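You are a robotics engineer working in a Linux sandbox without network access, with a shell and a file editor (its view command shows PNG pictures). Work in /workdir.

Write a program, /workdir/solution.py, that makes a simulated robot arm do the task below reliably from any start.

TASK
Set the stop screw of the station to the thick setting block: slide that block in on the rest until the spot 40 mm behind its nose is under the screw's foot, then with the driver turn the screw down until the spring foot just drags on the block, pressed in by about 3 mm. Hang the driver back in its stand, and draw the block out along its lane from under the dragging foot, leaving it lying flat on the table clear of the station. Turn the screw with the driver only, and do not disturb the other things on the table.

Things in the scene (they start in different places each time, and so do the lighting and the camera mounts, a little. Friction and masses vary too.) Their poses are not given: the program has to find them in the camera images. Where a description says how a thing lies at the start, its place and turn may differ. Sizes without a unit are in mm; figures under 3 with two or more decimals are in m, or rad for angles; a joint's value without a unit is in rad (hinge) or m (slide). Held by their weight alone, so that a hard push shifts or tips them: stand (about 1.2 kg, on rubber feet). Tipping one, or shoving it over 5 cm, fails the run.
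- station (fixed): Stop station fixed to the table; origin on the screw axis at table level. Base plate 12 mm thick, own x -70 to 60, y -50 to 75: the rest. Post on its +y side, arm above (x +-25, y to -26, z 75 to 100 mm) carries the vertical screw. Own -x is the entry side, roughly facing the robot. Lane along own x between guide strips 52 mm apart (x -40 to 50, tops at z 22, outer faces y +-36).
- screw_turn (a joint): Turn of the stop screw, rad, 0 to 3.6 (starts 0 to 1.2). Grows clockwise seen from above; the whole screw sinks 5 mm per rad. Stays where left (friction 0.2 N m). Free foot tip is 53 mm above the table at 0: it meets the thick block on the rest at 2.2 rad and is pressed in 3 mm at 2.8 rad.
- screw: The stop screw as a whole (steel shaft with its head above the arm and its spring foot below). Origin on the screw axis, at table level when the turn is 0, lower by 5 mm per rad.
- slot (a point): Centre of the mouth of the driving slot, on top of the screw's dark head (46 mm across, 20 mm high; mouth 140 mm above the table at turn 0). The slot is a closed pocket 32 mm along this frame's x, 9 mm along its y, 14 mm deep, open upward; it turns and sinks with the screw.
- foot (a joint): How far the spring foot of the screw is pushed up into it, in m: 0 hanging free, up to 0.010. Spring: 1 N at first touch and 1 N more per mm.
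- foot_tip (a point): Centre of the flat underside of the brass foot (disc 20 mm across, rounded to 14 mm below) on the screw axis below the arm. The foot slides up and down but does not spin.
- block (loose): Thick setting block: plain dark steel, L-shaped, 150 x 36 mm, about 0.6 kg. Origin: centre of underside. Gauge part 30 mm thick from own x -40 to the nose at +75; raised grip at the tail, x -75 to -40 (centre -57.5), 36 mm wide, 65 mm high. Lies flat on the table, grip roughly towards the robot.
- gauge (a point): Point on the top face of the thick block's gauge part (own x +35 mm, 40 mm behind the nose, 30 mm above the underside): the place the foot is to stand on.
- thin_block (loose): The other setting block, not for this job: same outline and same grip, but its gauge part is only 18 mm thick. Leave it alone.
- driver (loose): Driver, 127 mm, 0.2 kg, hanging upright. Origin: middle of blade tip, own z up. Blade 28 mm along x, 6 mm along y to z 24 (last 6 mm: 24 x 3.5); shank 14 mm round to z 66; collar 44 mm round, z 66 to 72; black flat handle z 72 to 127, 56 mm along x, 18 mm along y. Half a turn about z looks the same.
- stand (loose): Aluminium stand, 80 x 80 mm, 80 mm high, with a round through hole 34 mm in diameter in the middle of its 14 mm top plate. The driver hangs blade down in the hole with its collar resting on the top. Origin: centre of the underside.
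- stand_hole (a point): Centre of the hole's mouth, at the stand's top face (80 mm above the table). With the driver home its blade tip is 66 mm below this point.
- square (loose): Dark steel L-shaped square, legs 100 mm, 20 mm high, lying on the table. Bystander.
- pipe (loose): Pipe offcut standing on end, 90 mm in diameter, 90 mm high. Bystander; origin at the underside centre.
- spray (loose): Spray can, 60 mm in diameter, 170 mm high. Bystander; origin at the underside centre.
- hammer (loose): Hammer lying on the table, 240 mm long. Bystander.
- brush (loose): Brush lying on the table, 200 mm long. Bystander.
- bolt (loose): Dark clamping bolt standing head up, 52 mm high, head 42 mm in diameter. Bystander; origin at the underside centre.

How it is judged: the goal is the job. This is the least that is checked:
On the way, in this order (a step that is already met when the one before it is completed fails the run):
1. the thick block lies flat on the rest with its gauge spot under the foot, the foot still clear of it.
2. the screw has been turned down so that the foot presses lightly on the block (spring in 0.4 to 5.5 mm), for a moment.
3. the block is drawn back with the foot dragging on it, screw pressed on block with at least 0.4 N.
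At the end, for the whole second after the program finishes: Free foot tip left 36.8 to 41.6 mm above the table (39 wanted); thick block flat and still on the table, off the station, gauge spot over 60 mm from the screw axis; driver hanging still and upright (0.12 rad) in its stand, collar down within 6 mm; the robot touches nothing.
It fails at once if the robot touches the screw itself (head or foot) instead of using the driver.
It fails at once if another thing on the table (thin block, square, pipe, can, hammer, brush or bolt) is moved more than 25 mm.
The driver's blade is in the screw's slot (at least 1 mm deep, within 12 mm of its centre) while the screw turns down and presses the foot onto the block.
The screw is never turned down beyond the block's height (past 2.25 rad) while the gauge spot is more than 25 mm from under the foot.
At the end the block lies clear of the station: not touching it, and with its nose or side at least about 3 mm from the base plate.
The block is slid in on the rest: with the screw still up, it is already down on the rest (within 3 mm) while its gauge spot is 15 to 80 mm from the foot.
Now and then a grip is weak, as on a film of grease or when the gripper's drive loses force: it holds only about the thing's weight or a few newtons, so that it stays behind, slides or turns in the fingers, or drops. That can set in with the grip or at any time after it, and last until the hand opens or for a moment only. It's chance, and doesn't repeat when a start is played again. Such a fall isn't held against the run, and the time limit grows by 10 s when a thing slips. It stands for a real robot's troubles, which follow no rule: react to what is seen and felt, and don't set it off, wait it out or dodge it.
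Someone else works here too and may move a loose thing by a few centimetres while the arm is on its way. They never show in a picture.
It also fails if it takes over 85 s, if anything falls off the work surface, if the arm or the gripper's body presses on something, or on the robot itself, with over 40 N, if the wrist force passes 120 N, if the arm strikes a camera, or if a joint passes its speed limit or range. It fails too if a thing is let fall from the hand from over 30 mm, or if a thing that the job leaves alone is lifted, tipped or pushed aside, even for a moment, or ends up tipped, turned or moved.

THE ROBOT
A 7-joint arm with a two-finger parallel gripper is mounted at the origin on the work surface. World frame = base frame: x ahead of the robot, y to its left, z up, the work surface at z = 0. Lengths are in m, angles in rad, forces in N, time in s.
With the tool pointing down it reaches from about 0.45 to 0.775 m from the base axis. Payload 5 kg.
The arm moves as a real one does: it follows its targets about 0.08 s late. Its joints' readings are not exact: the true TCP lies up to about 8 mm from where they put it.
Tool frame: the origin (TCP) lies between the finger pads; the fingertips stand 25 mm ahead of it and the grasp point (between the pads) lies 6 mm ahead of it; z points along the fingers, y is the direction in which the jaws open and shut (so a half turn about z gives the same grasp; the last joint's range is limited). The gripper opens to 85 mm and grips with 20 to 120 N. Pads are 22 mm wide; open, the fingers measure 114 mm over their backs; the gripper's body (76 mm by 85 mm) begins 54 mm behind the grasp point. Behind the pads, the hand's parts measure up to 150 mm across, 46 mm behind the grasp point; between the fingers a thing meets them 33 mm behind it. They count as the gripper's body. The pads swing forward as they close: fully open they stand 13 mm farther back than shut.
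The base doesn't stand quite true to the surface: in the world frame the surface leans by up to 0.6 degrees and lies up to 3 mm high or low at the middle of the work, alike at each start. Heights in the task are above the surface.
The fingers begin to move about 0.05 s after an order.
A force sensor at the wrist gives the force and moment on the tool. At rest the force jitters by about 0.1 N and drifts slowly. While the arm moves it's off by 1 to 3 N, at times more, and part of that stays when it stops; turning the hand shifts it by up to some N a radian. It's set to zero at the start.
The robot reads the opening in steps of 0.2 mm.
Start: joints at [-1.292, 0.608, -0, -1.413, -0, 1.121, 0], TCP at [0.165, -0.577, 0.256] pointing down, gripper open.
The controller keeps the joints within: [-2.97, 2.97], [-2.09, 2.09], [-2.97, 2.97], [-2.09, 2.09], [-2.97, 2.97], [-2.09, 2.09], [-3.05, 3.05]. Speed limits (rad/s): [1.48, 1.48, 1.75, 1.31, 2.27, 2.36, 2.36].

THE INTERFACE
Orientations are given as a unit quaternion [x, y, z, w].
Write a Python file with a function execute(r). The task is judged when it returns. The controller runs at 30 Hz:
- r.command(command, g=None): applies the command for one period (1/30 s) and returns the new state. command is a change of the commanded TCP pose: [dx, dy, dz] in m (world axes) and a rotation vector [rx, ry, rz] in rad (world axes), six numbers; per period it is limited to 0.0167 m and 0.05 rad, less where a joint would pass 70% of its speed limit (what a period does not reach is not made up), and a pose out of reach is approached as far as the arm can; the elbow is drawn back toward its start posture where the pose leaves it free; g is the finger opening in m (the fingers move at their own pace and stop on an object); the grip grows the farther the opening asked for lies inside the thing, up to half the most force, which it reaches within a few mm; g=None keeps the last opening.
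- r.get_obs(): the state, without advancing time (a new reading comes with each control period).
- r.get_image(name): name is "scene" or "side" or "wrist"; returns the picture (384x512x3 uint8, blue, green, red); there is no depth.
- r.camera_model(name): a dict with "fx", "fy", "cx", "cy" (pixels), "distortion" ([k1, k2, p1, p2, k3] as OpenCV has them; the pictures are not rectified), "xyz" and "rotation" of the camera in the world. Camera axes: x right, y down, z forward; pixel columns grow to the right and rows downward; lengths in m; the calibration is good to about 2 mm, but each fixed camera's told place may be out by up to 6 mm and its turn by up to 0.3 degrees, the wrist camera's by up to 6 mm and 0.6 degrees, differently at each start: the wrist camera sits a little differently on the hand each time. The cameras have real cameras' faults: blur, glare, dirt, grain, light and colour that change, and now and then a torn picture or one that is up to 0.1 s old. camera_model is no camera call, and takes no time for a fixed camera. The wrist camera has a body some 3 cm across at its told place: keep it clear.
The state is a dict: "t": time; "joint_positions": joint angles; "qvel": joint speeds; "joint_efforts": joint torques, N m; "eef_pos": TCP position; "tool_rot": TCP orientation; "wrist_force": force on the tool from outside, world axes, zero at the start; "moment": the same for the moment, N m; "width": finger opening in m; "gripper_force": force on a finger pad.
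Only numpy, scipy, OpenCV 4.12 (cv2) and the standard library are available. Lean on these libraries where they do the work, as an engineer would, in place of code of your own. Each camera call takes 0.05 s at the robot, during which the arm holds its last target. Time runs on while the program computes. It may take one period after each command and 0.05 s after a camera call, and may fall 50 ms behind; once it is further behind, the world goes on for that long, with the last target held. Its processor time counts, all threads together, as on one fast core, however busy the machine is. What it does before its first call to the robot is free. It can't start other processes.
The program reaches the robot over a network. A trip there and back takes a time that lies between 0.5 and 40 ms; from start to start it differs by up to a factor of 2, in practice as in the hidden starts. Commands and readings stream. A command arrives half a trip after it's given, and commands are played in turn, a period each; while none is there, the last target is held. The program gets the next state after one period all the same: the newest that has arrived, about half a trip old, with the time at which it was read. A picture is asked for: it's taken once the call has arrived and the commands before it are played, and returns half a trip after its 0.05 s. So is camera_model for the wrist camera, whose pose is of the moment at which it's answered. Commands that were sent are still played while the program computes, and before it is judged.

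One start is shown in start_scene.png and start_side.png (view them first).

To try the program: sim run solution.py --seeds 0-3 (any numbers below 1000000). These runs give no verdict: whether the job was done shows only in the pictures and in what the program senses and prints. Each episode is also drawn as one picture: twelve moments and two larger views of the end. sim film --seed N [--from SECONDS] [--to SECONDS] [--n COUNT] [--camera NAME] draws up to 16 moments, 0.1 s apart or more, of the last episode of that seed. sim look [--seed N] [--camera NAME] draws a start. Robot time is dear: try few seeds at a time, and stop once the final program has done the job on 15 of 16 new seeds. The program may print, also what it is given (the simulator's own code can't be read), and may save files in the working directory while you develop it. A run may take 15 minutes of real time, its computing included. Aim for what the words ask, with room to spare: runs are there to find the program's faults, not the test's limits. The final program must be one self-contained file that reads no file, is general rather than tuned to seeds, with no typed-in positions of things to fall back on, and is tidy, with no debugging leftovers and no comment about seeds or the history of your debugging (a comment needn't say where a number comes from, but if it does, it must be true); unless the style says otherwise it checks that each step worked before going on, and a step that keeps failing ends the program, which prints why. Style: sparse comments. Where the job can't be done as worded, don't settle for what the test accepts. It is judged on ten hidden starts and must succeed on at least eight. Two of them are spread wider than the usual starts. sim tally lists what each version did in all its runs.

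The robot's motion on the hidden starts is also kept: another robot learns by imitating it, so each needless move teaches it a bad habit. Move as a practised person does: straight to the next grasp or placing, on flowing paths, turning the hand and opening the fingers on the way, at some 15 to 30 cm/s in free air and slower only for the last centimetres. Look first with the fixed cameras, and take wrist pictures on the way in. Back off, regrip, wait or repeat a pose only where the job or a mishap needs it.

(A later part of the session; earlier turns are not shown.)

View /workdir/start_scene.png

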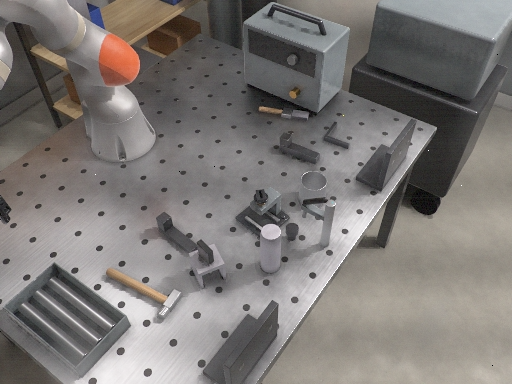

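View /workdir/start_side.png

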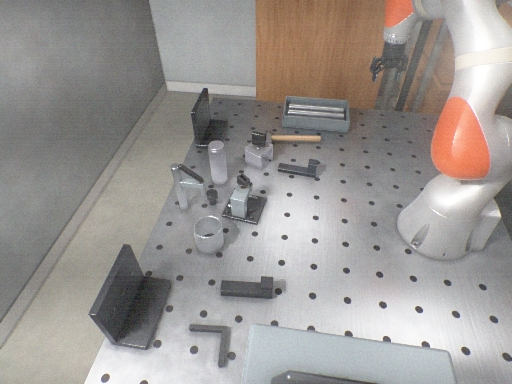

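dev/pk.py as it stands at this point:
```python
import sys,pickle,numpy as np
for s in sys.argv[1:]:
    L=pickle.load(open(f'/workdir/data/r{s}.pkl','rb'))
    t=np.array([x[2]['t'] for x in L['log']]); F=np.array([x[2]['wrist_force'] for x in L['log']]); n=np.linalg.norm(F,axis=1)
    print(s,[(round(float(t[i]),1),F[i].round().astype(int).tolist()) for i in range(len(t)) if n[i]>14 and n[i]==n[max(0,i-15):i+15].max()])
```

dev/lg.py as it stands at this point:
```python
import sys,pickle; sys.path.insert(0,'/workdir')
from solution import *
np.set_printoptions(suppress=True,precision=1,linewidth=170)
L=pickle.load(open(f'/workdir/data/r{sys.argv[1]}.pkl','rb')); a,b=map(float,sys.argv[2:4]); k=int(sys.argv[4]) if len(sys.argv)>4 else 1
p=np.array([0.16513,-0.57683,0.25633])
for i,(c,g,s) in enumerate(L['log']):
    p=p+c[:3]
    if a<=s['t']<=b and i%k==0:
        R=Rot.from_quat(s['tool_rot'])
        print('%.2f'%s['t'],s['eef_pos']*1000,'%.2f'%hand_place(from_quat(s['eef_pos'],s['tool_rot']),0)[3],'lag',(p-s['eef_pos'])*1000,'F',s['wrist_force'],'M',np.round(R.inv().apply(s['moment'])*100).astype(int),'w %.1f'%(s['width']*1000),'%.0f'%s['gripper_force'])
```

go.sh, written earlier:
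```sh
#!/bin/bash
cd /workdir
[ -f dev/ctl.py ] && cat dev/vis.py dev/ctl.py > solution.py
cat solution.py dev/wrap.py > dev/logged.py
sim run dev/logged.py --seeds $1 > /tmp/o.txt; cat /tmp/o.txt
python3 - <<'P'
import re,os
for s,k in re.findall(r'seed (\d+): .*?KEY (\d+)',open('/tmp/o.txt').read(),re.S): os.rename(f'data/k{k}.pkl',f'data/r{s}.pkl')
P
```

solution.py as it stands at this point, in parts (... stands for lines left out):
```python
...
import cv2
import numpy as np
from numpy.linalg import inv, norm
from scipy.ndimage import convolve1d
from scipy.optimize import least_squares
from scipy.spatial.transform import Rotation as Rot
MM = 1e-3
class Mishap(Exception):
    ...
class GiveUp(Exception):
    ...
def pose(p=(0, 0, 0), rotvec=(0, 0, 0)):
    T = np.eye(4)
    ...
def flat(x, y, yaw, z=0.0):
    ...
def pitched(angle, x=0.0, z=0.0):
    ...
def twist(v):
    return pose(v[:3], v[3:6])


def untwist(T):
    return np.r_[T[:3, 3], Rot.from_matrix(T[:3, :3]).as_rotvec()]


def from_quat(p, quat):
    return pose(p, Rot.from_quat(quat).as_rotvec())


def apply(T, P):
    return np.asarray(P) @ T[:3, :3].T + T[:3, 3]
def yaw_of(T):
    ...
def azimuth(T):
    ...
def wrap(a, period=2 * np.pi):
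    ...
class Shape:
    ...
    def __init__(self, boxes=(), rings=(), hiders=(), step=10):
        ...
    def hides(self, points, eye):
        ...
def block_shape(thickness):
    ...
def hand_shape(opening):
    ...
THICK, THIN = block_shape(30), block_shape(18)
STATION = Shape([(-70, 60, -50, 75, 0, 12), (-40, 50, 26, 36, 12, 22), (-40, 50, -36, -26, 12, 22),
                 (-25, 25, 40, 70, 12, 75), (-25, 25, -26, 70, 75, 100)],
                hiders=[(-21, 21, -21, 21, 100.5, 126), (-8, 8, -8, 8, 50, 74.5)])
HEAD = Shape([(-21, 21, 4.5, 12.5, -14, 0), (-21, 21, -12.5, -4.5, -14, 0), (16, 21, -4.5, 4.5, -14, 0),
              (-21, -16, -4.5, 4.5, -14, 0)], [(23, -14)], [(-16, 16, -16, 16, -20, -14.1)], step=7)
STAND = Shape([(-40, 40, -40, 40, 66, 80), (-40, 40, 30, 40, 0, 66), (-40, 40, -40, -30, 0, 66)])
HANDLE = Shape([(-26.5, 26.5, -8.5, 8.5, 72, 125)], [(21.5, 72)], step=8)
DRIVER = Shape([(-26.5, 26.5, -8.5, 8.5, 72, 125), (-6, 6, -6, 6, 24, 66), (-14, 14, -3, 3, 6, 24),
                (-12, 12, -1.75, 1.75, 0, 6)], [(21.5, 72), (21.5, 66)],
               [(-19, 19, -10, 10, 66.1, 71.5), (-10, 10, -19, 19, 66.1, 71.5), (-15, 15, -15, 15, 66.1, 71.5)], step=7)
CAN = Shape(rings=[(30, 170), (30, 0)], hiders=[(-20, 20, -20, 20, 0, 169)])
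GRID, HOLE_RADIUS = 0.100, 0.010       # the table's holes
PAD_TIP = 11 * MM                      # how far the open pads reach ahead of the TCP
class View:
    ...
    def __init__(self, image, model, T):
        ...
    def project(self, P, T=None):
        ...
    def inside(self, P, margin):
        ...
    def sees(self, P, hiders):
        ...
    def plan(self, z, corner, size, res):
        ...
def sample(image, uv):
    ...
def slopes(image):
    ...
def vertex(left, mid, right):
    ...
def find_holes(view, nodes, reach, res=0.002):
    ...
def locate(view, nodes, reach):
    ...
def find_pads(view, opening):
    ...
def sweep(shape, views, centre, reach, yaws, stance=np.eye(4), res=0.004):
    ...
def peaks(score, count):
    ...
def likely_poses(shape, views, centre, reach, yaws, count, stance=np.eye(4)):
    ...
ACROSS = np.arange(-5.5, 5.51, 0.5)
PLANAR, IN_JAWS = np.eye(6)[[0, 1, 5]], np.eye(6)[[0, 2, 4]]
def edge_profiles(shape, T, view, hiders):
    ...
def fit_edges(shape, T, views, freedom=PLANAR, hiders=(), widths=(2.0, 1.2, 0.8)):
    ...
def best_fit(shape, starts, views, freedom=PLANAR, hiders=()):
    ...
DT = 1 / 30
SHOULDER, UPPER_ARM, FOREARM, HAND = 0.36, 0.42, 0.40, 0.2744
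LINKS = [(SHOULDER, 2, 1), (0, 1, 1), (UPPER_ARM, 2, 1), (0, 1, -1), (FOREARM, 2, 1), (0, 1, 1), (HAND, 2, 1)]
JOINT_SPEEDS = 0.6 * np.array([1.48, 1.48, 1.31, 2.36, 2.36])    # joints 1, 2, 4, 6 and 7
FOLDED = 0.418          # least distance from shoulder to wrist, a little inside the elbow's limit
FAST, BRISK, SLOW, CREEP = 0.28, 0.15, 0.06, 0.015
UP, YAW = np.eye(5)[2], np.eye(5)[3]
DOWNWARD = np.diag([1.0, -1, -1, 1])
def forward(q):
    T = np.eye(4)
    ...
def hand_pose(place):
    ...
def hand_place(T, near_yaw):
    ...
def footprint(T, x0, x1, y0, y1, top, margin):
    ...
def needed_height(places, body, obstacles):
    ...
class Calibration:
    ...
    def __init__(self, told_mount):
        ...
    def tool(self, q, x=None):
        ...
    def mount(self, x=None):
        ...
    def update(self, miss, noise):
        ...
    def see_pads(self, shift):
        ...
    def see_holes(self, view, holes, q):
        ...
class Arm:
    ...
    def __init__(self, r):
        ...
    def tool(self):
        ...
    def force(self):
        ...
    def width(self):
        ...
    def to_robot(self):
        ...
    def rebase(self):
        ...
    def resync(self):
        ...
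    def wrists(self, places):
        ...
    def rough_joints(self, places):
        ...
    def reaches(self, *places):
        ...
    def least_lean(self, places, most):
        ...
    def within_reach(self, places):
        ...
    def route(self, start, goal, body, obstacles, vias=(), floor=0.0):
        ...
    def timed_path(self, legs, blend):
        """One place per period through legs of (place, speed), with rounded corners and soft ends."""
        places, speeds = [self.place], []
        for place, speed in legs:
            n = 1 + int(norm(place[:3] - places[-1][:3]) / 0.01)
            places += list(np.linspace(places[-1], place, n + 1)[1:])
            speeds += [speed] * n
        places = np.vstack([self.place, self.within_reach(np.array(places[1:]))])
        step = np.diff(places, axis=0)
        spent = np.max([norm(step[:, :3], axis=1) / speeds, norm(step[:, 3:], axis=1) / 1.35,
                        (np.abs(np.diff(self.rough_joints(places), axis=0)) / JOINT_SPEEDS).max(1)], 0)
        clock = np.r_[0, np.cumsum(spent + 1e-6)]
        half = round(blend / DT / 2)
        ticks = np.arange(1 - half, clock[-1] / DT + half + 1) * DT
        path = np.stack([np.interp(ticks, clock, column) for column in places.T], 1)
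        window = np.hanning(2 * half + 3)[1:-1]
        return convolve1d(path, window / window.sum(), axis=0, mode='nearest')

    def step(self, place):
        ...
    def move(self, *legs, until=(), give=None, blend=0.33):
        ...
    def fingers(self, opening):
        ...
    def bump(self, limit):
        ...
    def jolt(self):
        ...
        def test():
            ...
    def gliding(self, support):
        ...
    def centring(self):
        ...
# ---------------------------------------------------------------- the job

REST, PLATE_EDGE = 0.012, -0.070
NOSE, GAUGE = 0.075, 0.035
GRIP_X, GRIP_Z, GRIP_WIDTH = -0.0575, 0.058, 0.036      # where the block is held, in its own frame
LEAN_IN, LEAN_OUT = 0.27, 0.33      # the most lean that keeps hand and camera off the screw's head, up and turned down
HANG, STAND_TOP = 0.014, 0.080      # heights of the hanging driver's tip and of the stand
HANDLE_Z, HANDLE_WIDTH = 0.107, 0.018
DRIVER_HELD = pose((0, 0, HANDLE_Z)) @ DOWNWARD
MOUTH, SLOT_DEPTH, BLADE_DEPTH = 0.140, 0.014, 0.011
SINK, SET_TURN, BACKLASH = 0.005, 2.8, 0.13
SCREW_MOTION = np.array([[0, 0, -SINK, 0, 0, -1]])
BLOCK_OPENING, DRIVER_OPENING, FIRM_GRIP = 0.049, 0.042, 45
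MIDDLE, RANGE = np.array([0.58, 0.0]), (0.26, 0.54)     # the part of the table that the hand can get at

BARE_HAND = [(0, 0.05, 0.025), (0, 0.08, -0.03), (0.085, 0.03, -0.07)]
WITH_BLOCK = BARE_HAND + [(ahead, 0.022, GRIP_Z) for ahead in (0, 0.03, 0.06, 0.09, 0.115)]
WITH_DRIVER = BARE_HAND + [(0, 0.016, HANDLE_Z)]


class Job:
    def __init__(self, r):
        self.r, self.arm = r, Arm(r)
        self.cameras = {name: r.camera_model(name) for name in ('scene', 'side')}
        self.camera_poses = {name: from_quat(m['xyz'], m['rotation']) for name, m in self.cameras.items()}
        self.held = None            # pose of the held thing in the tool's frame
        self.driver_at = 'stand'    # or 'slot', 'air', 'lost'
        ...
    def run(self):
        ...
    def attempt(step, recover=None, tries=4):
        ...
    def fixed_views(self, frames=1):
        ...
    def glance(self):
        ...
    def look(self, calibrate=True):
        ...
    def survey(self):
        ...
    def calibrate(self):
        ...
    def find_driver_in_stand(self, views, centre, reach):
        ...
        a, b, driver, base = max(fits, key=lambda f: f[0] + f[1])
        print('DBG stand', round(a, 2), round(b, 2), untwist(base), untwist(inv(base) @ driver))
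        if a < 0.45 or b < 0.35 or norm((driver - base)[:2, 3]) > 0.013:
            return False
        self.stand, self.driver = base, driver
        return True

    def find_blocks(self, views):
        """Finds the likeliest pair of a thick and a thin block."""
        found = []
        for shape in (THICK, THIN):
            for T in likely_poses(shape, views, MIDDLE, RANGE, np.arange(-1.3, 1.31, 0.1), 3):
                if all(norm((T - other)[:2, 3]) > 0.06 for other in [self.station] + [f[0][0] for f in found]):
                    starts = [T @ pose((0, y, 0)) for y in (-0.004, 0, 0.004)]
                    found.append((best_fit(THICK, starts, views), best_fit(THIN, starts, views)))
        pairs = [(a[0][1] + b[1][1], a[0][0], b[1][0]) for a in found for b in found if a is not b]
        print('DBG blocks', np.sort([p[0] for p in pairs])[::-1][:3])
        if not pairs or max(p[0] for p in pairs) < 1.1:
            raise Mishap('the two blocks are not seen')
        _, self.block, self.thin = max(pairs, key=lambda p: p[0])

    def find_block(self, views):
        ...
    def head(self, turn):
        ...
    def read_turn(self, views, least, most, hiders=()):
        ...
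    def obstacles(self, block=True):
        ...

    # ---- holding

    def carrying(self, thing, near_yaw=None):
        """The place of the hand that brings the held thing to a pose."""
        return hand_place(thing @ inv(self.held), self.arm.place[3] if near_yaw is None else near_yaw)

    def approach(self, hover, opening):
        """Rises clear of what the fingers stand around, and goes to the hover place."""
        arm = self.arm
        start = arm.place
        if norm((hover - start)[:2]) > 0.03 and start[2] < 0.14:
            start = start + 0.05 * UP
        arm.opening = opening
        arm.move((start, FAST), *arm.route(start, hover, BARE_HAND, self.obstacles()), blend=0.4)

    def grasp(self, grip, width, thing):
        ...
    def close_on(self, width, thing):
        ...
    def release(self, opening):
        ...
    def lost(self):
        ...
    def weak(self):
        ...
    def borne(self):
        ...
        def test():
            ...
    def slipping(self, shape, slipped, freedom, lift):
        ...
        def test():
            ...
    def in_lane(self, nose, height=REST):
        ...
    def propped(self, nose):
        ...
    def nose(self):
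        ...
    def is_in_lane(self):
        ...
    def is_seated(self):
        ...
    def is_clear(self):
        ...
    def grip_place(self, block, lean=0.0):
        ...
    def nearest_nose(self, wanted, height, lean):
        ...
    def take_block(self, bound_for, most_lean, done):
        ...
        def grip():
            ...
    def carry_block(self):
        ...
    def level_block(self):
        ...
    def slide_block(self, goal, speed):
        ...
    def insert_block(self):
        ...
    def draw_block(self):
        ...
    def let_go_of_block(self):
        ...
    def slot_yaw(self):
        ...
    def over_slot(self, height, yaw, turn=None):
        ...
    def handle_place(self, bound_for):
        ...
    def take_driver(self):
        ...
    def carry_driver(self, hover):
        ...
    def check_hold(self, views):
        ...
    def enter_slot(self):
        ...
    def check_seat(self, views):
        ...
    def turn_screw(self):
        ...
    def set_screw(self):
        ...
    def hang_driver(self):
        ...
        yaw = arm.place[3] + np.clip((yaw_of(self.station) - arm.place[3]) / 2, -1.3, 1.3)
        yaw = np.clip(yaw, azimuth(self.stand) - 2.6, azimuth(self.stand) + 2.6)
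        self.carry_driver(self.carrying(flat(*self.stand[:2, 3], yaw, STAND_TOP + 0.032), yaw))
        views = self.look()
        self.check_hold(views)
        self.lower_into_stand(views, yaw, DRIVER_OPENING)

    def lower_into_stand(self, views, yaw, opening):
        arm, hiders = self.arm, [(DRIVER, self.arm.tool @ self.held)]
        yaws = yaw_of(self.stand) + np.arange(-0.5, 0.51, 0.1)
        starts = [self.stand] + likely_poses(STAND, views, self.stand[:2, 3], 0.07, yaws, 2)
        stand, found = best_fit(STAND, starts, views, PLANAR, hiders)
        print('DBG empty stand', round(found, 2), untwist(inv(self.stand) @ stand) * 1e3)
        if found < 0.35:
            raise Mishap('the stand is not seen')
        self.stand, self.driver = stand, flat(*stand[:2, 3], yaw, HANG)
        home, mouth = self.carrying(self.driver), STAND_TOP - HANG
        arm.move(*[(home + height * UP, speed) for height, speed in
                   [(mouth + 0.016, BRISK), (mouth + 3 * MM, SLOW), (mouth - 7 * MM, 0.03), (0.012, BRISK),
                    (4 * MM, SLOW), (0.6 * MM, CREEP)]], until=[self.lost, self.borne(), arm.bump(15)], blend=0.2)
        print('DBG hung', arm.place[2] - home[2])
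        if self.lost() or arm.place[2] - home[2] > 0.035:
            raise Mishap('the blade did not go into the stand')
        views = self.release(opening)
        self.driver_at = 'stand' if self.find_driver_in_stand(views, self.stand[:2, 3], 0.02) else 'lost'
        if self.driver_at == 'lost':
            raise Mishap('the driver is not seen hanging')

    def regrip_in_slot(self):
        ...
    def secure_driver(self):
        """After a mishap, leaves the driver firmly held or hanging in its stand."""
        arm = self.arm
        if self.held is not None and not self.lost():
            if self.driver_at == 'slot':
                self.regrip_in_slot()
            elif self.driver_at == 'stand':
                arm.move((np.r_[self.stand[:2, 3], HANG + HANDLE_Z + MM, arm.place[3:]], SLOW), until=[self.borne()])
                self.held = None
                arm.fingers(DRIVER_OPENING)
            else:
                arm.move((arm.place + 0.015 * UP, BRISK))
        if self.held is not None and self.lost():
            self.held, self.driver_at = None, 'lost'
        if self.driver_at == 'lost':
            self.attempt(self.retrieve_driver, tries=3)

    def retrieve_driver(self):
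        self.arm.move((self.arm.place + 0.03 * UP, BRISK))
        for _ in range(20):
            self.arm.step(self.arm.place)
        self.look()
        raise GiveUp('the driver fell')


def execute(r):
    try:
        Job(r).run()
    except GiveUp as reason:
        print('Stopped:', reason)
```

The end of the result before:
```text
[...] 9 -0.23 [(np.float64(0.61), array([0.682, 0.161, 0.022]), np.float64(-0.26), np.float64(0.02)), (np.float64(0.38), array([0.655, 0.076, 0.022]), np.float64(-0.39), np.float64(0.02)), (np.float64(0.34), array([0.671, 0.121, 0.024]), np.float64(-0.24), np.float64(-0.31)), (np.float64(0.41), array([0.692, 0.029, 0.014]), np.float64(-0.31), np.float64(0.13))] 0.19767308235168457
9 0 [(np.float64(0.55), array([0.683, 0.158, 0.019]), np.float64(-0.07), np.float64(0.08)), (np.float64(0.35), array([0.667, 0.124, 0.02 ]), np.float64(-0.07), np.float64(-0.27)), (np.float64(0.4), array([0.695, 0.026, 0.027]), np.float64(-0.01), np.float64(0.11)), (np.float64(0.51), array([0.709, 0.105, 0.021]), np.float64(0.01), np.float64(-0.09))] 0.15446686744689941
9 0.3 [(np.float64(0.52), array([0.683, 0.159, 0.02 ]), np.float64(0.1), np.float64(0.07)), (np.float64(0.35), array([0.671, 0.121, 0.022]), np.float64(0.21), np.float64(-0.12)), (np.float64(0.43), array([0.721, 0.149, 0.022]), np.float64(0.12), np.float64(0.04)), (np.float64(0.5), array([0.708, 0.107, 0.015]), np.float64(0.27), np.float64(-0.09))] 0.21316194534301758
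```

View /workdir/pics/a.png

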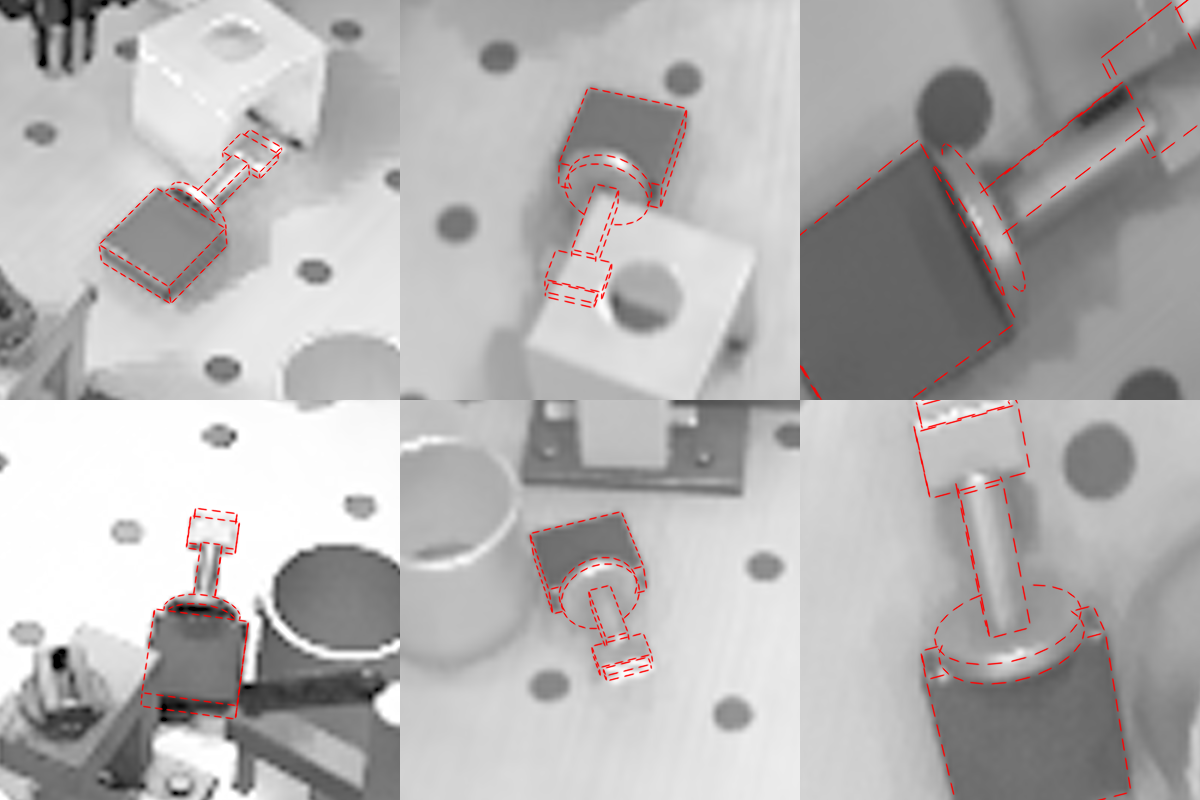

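```bash
cd /workdir/dev; python3 - <<'E'
s=open('../solution.py').read()
def rep(a,b,n=1):
    global s
    assert s.count(a)>=1,a
    s=s.replace(a,b)
a=s.index("    def retrieve_driver"); b=s.index("def execute")
s=s[:a]+'''    # ---- a fallen driver: it is laid on the stand, taken again with the hand aslant, and swung upright

    def find_lying(self, views, centre, reach):
        hiders, yaws = [(STAND, self.stand), (STATION, self.station)], np.arange(48) * np.pi / 24
        T, found = max(best_fit(DRIVER, likely_poses(DRIVER, views, centre, reach, yaws, 4, ON_TABLE), views,
                                PLANAR @ adjoint(ON_TABLE), hiders),
                       best_fit(DRIVER, likely_poses(DRIVER, views, self.stand[:2, 3], 0.025, yaws, 2, ON_STAND), views,
                                np.eye(6), hiders), key=lambda f: f[1])
        print('DBG lying', round(found, 2), apply(T, (0, 0, COLLAR)), T[:3, 2])
        if found < 0.45:
            raise Mishap('the fallen driver is not seen')
        return T

    def inward_yaw(self):
        """The heading from the stand in which a slanting hand has room: toward the middle and the base."""
        return azimuth(self.stand) - np.sign(self.stand[1, 3]) * 2.1

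    def retrieve_driver(self):
        arm, centre = self.arm, self.arm.place[:2]
        self.approach(np.r_[centre, max(arm.place[2], 0.25), arm.place[3], 0], 0.085, BRISK)
        for _ in range(15):     # it may still be tumbling
            arm.step(arm.place)
        views = self.look()
        if self.find_driver_in_stand(views, self.stand[:2, 3], 0.04):
            self.driver_at = 'stand'
            return
        self.find_stand(views, [])
        driver = self.find_lying(views, centre, 0.28)
        if driver[2, 3] < STAND_TOP:
            driver = self.lay_on_stand(driver)
        self.swing_upright(driver)

    def lay_on_stand(self, driver):
        arm = self.arm

        def grip():
            shank, heading = apply(driver, (0, 0, 0.047)), np.arctan2(driver[1, 2], driver[0, 2])
            places = np.array([np.r_[shank, yaw, 0] + 0.014 * UP for yaw in heading + np.pi * np.arange(-1, 2)
                               if abs(azimuth(driver) - yaw) < 2.8])
            need = needed_height(places, NARROW_HAND, [(*thing[:4], 0) for thing in self.obstacles()])
            if need.min() > places[0, 2] + 0.014 or norm(shank[:2]) > 0.79:
                raise GiveUp('the driver has fallen where the hand cannot get at it')
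            return places[np.argmin(need + 0.001 * np.abs(places[:, 3] - arm.place[3]))]

        self.approach(grip() + 0.12 * UP, 0.032)
        driver = self.find_lying(self.look(), apply(driver, (0, 0, COLLAR))[:2], 0.04)
        self.grasp(grip(), SHANK_WIDTH, 'driver')
        self.held = inv(hand_pose(arm.place)) @ driver
        driver = flat(*self.stand[:2, 3], self.inward_yaw() + np.pi) @ ON_STAND
        goal, lifted = self.carrying(driver, azimuth(self.stand)), arm.place + 0.1 * UP
        arm.move((lifted, BRISK), *arm.route(lifted, goal + 0.04 * UP, WITH_LYING_DRIVER, self.obstacles()),
                 (goal + 0.01 * UP, SLOW), (goal + 2 * MM * UP, CREEP), until=[self.lost, self.borne(), arm.bump(15)])
        if self.lost() or norm((arm.place - goal)[:3]) > 0.01:
            raise Mishap('the driver slipped or met something on the way to the stand')
        self.held = None
        arm.fingers(0.032)
        return driver

    def swing_upright(self, driver):
        arm = self.arm

        def grip():
            yaw = azimuth(self.stand) + wrap(np.arctan2(-driver[1, 2], -driver[0, 2]) - azimuth(self.stand))
            return np.r_[apply(driver, (0, 0, 0.108))[:2], STAND_TOP + 0.025, yaw, -0.8]

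        arm.move((arm.place + 0.06 * UP, BRISK))
        self.approach(grip() + 0.07 * UP, 0.08, BRISK)
        driver = self.find_lying(self.look(), self.stand[:2, 3], 0.04)
        self.grasp(grip(), HANDLE_LENGTH, 'driver')
        self.held = inv(hand_pose(arm.place)) @ driver
        yaw = self.inward_yaw()
        driver_yaw = yaw - np.sign(self.held[1, 0]) * np.pi / 2
        hover = self.carrying(flat(*self.stand[:2, 3], driver_yaw, STAND_TOP + 0.035), yaw)
        if arm.move((arm.place + 0.06 * UP, BRISK), (hover, BRISK), until=[self.lost, arm.bump(15)]):
            raise Mishap('the driver slipped or met something while being swung upright')
        views, T = self.look(), arm.tool @ self.held
        starts = [T @ pose((0, 0, 0.1), (angle, 0, 0)) @ pose((0, 0, -0.1)) for angle in np.arange(-0.2, 0.21, 0.05)]
        fit, found = best_fit(DRIVER, starts, views, np.eye(6)[[1, 2, 3]])
        print('DBG upright', round(found, 2), untwist(inv(T) @ fit) * 1e3)
        self.held = inv(arm.tool) @ fit
        self.lower_into_stand(views, driver_yaw, 0.08)
        arm.move((arm.place + 0.08 * UP, BRISK))

    def put_driver_down(self):
        arm = self.arm
        if self.held is not None and not self.lost():
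            arm.move((np.r_[arm.place[:2], 0.03, arm.place[3:]], 0.035),
                     until=[self.lost, lambda: arm.force[2] - self.unloaded > 3])
            arm.fingers(self.gripped + 0.02)
        self.held = None


'''+s[b:]
rep("self.attempt(self.retrieve_driver, tries=3)","self.attempt(self.retrieve_driver, self.put_driver_down, tries=3)")
rep('''    def lower_into_stand(self, views, yaw, opening):
        arm, hiders = self.arm, [(DRIVER, self.arm.tool @ self.held)]
        yaws = yaw_of(self.stand) + np.arange(-0.5, 0.51, 0.1)
        starts = [self.stand] + likely_poses(STAND, views, self.stand[:2, 3], 0.07, yaws, 2)
        stand, found = best_fit(STAND, starts, views, PLANAR, hiders)
        print('DBG empty stand', round(found, 2), untwist(inv(self.stand) @ stand) * 1e3)
        if found < 0.35:
            raise Mishap('the stand is not seen')
        self.stand, self.driver = stand, flat(*stand[:2, 3], yaw, HANG)
''','''    def lower_into_stand(self, views, yaw, opening):
        arm = self.arm
        self.find_stand(views, [(DRIVER, arm.tool @ self.held)])
        self.driver = flat(*self.stand[:2, 3], yaw, HANG)
''')
rep('''    def find_blocks(self, views):''','''    def find_stand(self, views, hiders):
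        yaws = yaw_of(self.stand) + np.arange(-0.5, 0.51, 0.1)
        starts = [self.stand] + likely_poses(STAND, views, self.stand[:2, 3], 0.07, yaws, 2)
        stand, found = best_fit(STAND, starts, views, PLANAR, hiders)
        print('DBG empty stand', round(found, 2), untwist(inv(self.stand) @ stand) * 1e3)
        if found < 0.33:
            raise Mishap('the stand is not seen')
        self.stand = stand

    def find_blocks(self, views):''')
rep("def approach(self, hover, opening):","def approach(self, hover, opening, speed=FAST):")
rep("arm.move((start, FAST), *arm.route(start, hover, BARE_HAND, self.obstacles()), blend=0.4)",
    "places = [start] + [place for place, _ in arm.route(start, hover, BARE_HAND, self.obstacles())]\n        arm.move(*[(place, speed) for place in places], blend=0.4)")
rep("norm(step[:, 3:], axis=1) / 1.35,","norm(step[:, 3:], axis=1) / np.clip(np.multiply(speeds, 5), 0.7, 1.35),")
rep('''def from_quat(''','''def adjoint(T):
    """Twists in T's outer frame, as rows, times this give the same motions in its inner frame."""
    R = T[:3, :3]
    return np.block([[R, np.zeros((3, 3))], [np.cross(np.eye(3), T[:3, 3]) @ R, R]])


def from_quat(''')
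rep('''HANDLE_Z, HANDLE_WIDTH = 0.107, 0.018
''','''HANDLE_Z, HANDLE_WIDTH, HANDLE_LENGTH, SHANK_WIDTH, COLLAR = 0.107, 0.018, 0.056, 0.014, 0.069
LYING = np.array([[0, 0, -1, COLLAR], [1, 0, 0, 0], [0, -1, 0, 0], [0, 0, 0, 1]])      # blade along +x from the collar
ON_TABLE = pose((0, 0, 0.022), (0, -0.24, 0)) @ LYING
ON_STAND = pose((0, 0, 0.094), (0, -0.08, 0)) @ LYING   # the collar sunk in the hole
''')
rep('''WITH_DRIVER = BARE_HAND + [(0, 0.016, HANDLE_Z)]
''','''WITH_DRIVER = BARE_HAND + [(0, 0.016, HANDLE_Z)]
WITH_LYING_DRIVER = BARE_HAND + [(0, 0.085, 0.04)]
NARROW_HAND = [(0, 0.025, 0.025), (0, 0.055, -0.045), (0.07, 0.025, -0.09)]
''')
open('../solution.py','w').write(s)
s=open('wrap.py').read()
open('wrap.py','w').write(s)
E
python3 - <<'E'
import sys; sys.path.insert(0,'/workdir')
from solution import *
for f,g in zip(PLANAR,PLANAR@adjoint(ON_TABLE)): print(np.abs(twist(f*1e-3)@ON_TABLE-ON_TABLE@twist(g*1e-3)).max())
E
./go.sh 8,9 "(2,1.9,0.4,0.021,True)" | cut -c1-200; python3 pk.py 8 9
```

```text
0.0
0.0
3.35111573351865e-08
seed 8: ran (58.01 s, 1.84 s of it while the program computed)
  peaks (forces smoothed over 0.04 s; joint_speed as a share of its limit): {'wrist_N': 9.97, 'joint_speed': 0.61}; upsets: ['block was moved 16 mm at 3.7 s']
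  printed:
      0.5 DBG stand 0.64 0.53 [0.6023 0.3586 0.     0.     0.     2.912 ] [-0.0002 -0.0009  0.014   0.      0.     -1.4328]
      0.7 DBG blocks [1.4432 1.1745]
      0.7 DBG turn 0.674 0.63
      4.5 DBG block [0.78] [ 6.1946 14.3016  0.      0.      0.      7.0075]
      6.1 DBG glance [0.67 0.62 0.5  0.43 0.36] 0.1
      9.0 DBG block [0.63 0.36] [-0.7234  0.0766  0.      0.      0.     -0.258 ]
     11.2 DBG stand 0.64 0.52 [0.6024 0.3584 0.     0.     0.     2.9021] [-0.0007 -0.0002  0.014   0.      0.     -1.4618]
     12.9 DBG glance [0.49 0.47 0.39 0.35] 0.7
     14.5 set_screw: the driver slipped or met something on the way
     15.7 DBG stand 0.33 0.57 [0.6017 0.3588 0.     0.     0.     2.9406] [-0.0018  0.0066  0.014   0.      0.     -1.4414]
     15.7 DBG empty stand 0.57 [ 0.7152 -0.2194  0.      0.      0.     37.8115]
     16.0 DBG lying 0.61 [0.6304 0.2562 0.022 ] [-0.952  -0.1931 -0.2377]
     18.6 DBG lying 0.6 [0.6308 0.2562 0.022 ] [-0.9519 -0.1933 -0.2377]
     26.2 DBG lying 0.55 [0.603  0.3577 0.0939] [ 0.0019 -0.9979 -0.0653]
     33.1 DBG upright 0.5 [  0.      -0.3324  -0.9044 -15.032   -0.       0.    ]
     33.1 DBG empty stand 0.49 [ -1.2766  -0.2943   0.       0.       0.     -33.8604]
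     34.7 DBG hung 0.0006000000000000033
     35.0 DBG stand 0.54 0.51 [0.6028 0.3587 0.     0.     0.     2.9122] [ 0.0008 -0.001   0.014  -0.     -0.     -2.8929]
     38.1 DBG stand 0.71 0.5 [0.6032 0.3591 0.     0.     0.     2.8951] [ 0.0006 -0.0003  0.014  -0.     -0.     -2.918 ]
     39.8 DBG glance [0.56 0.55 0.47 0.41] 0.2
     42.9 DBG hold 0.56 [  2.1541   0.9692 -17.2838]
     42.9 DBG turn 0.657 0.57
     43.0 DBG block [0.72 0.41] [ 0.5895 -0.0957  0.      0.      0.      1.059 ]
     44.3 DBG depth 0.01100000000000001
     46.5 DBG turn 2.92 0.51
     47.1 DBG glance [0.62 0.55 0.51 0.42] 0.5
     48.8 DBG hold 0.62 [ 0.96    0.345  -8.2683]
     48.8 DBG empty stand 0.55 [0.3479 0.0152 0.     0.     0.     3.4253]
     50.4 DBG hung 0.0006000000000000033
     50.7 DBG stand 0.68 0.49 [0.603  0.3591 0.     0.     0.     2.8999] [-0.0005 -0.0003  0.014  -0.     -0.     -2.6412]
     52.8 DBG block [0.68 0.38] [-0.2605 -0.0552  0.      0.      0.     -5.5052]
     56.1 DBG block [0.38 0.7 ] [0.3376 0.3861 0.     0.     0.     5.1577]
    KEY 1263434
seed 9: ran (58.31 s, 1.77 s of it while the program computed)
  peaks (forces smoothed over 0.04 s; joint_speed as a share of its limit): {'wrist_N': 10.19, 'joint_speed': 0.61}; upsets: ['block was moved 22 mm at 4.1 s']
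  printed:
      0.5 DBG stand 0.64 0.5 [0.5735 0.4432 0.     0.     0.     2.9891] [ 0.0008 -0.0005  0.014  -0.     -0.     -2.0335]
      0.7 DBG blocks [1.6127 1.2873]
      0.7 DBG turn 0.939 0.65
      4.8 DBG block [0.76] [-22.1555  -1.1961   0.       0.       0.      -5.4744]
      6.4 DBG glance [0.6  0.45 0.36 0.33 0.22] 1.8
      9.7 DBG block [0.64 0.33] [-1.0438  0.0334  0.      0.      0.     -2.9588]
     12.3 DBG stand 0.64 0.54 [0.5732 0.4436 0.     0.     0.     2.9554] [-0.0008 -0.0014  0.014  -0.     -0.     -1.9822]
     14.0 DBG glance [0.51 0.42 0.41 0.34] 0.0
     15.6 set_screw: the driver slipped or met something on the way
     16.8 DBG stand 0.28 0.47 [0.5737 0.4434 0.     0.     0.     2.99  ] [ 0.0003  0.0029  0.014   0.      0.     -0.1669]
     16.8 DBG empty stand 0.46 [-0.4667  0.1231  0.      0.      0.     32.063 ]
     17.1 DBG lying 0.61 [0.6836 0.1642 0.022 ] [ 0.3422 -0.9091 -0.2377]
     18.2 DBG lying 0.6 [0.684  0.1642 0.022 ] [ 0.3496 -0.9062 -0.2377]
     25.9 DBG lying 0.55 [0.5735 0.4422 0.0925] [ 0.1231 -0.9908 -0.0565]
     32.7 DBG upright 0.51 [  0.      -2.4094  -0.4561 -33.7978  -0.      -0.    ]
     32.7 DBG empty stand 0.46 [  0.6684  -0.1838   0.       0.       0.     -22.7563]
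     34.3 DBG hung 0.0006000000000000033
     34.6 DBG stand 0.59 0.45 [0.5733 0.4434 0.     0.     0.     2.9592] [ 0.      0.0002  0.014  -0.     -0.     -2.7851]
     37.6 DBG stand 0.71 0.54 [0.5737 0.4436 0.     0.     0.     2.9635] [ 0.0011 -0.0003  0.014  -0.     -0.     -2.8092]
     39.3 DBG glance [0.47 0.46 0.38 0.37] 1.3
     42.3 DBG hold 0.59 [  1.6601   0.4474 -15.0559]
     42.3 DBG turn 0.933 0.63
     42.4 DBG block [0.71 0.35] [0.672  0.1195 0.     0.     0.     6.7581]
     43.7 DBG depth 0.01100000000000001
     45.7 DBG turn 2.788 0.59
     46.4 DBG glance [0.61 0.6  0.57 0.49] 0.6
     48.7 DBG hold 0.59 [ 0.3074 -1.2051  3.046 ]
     48.7 DBG empty stand 0.55 [0.3799 0.0313 0.     0.     0.     3.009 ]
     50.2 DBG hung 0.0006000000000000033
     50.5 DBG stand 0.64 0.53 [0.5736 0.4437 0.     0.     0.     2.9598] [-0.0007 -0.0004  0.014  -0.     -0.     -2.7222]
     53.1 DBG block [0.71 0.36] [-0.0981 -0.0859  0.      0.      0.      1.6447]
     56.4 DBG block [0.41 0.74] [-0.6453 -0.1372  0.      0.      0.     -4.0328]
    KEY 1237701
seed 8 drawn, picture: /workdir/pics/film_31_8.png
seed 9 drawn, picture: /workdir/pics/film_31_9.png
2 run
8 []
9 [(5.9, [-9, -3, 33]), (54.1, [-10, -2, 18])]
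```

```bash
cd /workdir; sim film --seed 8 --from 17 --to 37 --n 16 --camera scene; cd dev; python3 lg.py 8 43.9 47.2 4; python3 lg.py 9 5.75 6.1
```

```text
picture: /workdir/pics/part_2_8.png
44.00 [640.9  57.4 242.6] 2.62 lag [-0.6  3.4 -1.9] F [ 1.2  5.5 -1.7] M [-1  1 -7] w 17.4 59
44.13 [640.9  57.4 240. ] 2.62 lag [-0.6  3.3 -2.5] F [ 1.3  6.  -1.4] M [-5  1 -8] w 17.4 59
44.27 [640.9  57.5 237.4] 2.62 lag [-0.6  3.3 -0.9] F [ 1.5  6.  -2. ] M [-11   1  -7] w 17.4 59
44.40 [640.9  57.5 236.9] 2.62 lag [-0.6  3.3 -0.4] F [ 1.9  6.6 -2. ] M [-17   3  -7] w 17.4 59
44.53 [641.   57.6 236.9] 2.56 lag [-0.7  3.2 -0.7] F [ 3.4  8.8 -1.5] M [-103    6  -12] w 17.4 59
44.67 [641.1  57.7 236.4] 2.42 lag [-0.8  3.1 -0.9] F [ 4.9  9.1 -3.8] M [-108    0  -30] w 17.4 59
44.80 [641.1  57.7 235.5] 2.24 lag [-0.7  3.1 -0.9] F [ 5.1  7.6 -4.6] M [-87  10 -30] w 17.4 58
44.93 [641.   57.7 234.6] 2.06 lag [-0.7  3.2 -0.9] F [ 4.1  6.5 -4.6] M [-65  19 -29] w 17.4 58
45.07 [641.   57.6 233.7] 1.88 lag [-0.6  3.2 -0.9] F [ 4.4  6.8 -5.1] M [-37  23 -27] w 17.4 58
45.20 [640.9  57.6 232.8] 1.70 lag [-0.5  3.3 -0.8] F [ 4.5  5.9 -4.9] M [-10  22 -25] w 17.4 59
45.33 [640.9  57.6 231.9] 1.52 lag [-0.5  3.3 -0.8] F [ 4.1  5.3 -5.8] M [ 18  17 -25] w 17.4 59
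45.47 [640.8  57.6 231. ] 1.34 lag [-0.4  3.3 -0.8] F [ 3.   4.8 -5.1] M [ 46   8 -26] w 17.4 59
45.60 [640.8  57.7 230.1] 1.17 lag [-0.3  3.3 -0.8] F [ 3.2  4.9 -5.1] M [ 71  -4 -24] w 17.4 59
45.73 [640.7  57.7 229.1] 0.99 lag [-0.2  3.2 -0.7] F [ 1.9  4.  -5. ] M [ 96 -20 -22] w 17.4 59
45.87 [640.6  57.8 228.2] 0.81 lag [-0.2  3.2 -0.7] F [ 1.1  3.6 -4.9] M [120 -40 -22] w 17.4 59
46.00 [640.5  57.9 227.3] 0.63 lag [-0.1  3.1 -0.6] F [ 0.6  4.2 -4.9] M [139 -62 -22] w 17.4 59
46.13 [640.5  58.  226.5] 0.46 lag [-0.1  3.  -0.5] F [ 0.2  5.  -4.5] M [151 -80 -19] w 17.4 59
46.27 [640.6  58.  226. ] 0.37 lag [-0.1  3.  -0.2] F [ 0.4  4.4 -4.7] M [146 -84 -17] w 17.4 59
46.64 [640.6  58.1 226. ] 0.35 lag [-0.1  2.9  0.1] F [ 0.3  4.9 -4.4] M [149 -84 -17] w 17.4 59
46.77 [640.7  58.1 226.8] 0.35 lag [-0.2  2.9  1.8] F [ 1.9  5.7 -4.3] M [158 -32 -11] w 17.4 59
46.91 [640.8  58.  230.8] 0.35 lag [-0.4  2.9  4.6] F [ 4.7  2.2 -2.5] M [8 3 4] w 17.4 59
47.10 [641.1  57.6 242.8] 0.36 lag [-0.8  3.9  4.2] F [ 5.1  0.8 -0.2] M [-2  3  3] w 17.4 59
5.77 [456.  285.3  62.6] 0.46 lag [ 0.1  0.  -0. ] F [-1.1  2.   0.2] M [-1  0  2] w 48.4 0
5.80 [456.  285.3  62.6] 0.46 lag [0.1 0.  0. ] F [-1.3  2.  -0.2] M [0 0 2] w 44.3 0
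5.83 [456.1 285.3  62.6] 0.46 lag [ 0. -0.  0.] F [-1.4  2.  -0.3] M [-1  0  2] w 39.4 0
5.87 [456.1 285.3  62.6] 0.46 lag [ 0. -0. -0.] F [-8.6 -3.4 32.9] M [   0 -179    8] w 35.2 57
5.90 [456.2 285.4  62.8] 0.46 lag [-0.1 -0.1 -0.2] F [-0.3  2.6  2.7] M [3 3 2] w 35.2 60
5.93 [456.3 285.4  62.8] 0.46 lag [-0.2 -0.1 -0.2] F [-1.5  1.4  7.1] M [ 5 -7  2] w 35.2 61
5.97 [456.2 285.4  62.8] 0.46 lag [-0.1 -0.1 -0.1] F [-1.4  1.5  6.2] M [ 5 -4  1] w 35.2 61
6.00 [456.2 285.5  62.8] 0.46 lag [-0.1 -0.1 -0. ] F [-1.2  1.7  5.1] M [6 1 3] w 35.2 61
6.03 [456.2 285.4  62.8] 0.46 lag [-0.2 -0.1  0.4] F [-0.4  2.5 -0. ] M [ 9 17  4] w 35.2 60
6.07 [456.1 285.3  62.8] 0.46 lag [ 0.  -0.   1.3] F [-1.   2.  -4.7] M [3 2 4] w 35.2 60
6.10 [456.  285.2  63.2] 0.46 lag [0.1 0.  2.4] F [-1.3  2.2 -5.9] M [  0 -16   4] w 35.2 60
```

View /workdir/pics/part_2_8.png

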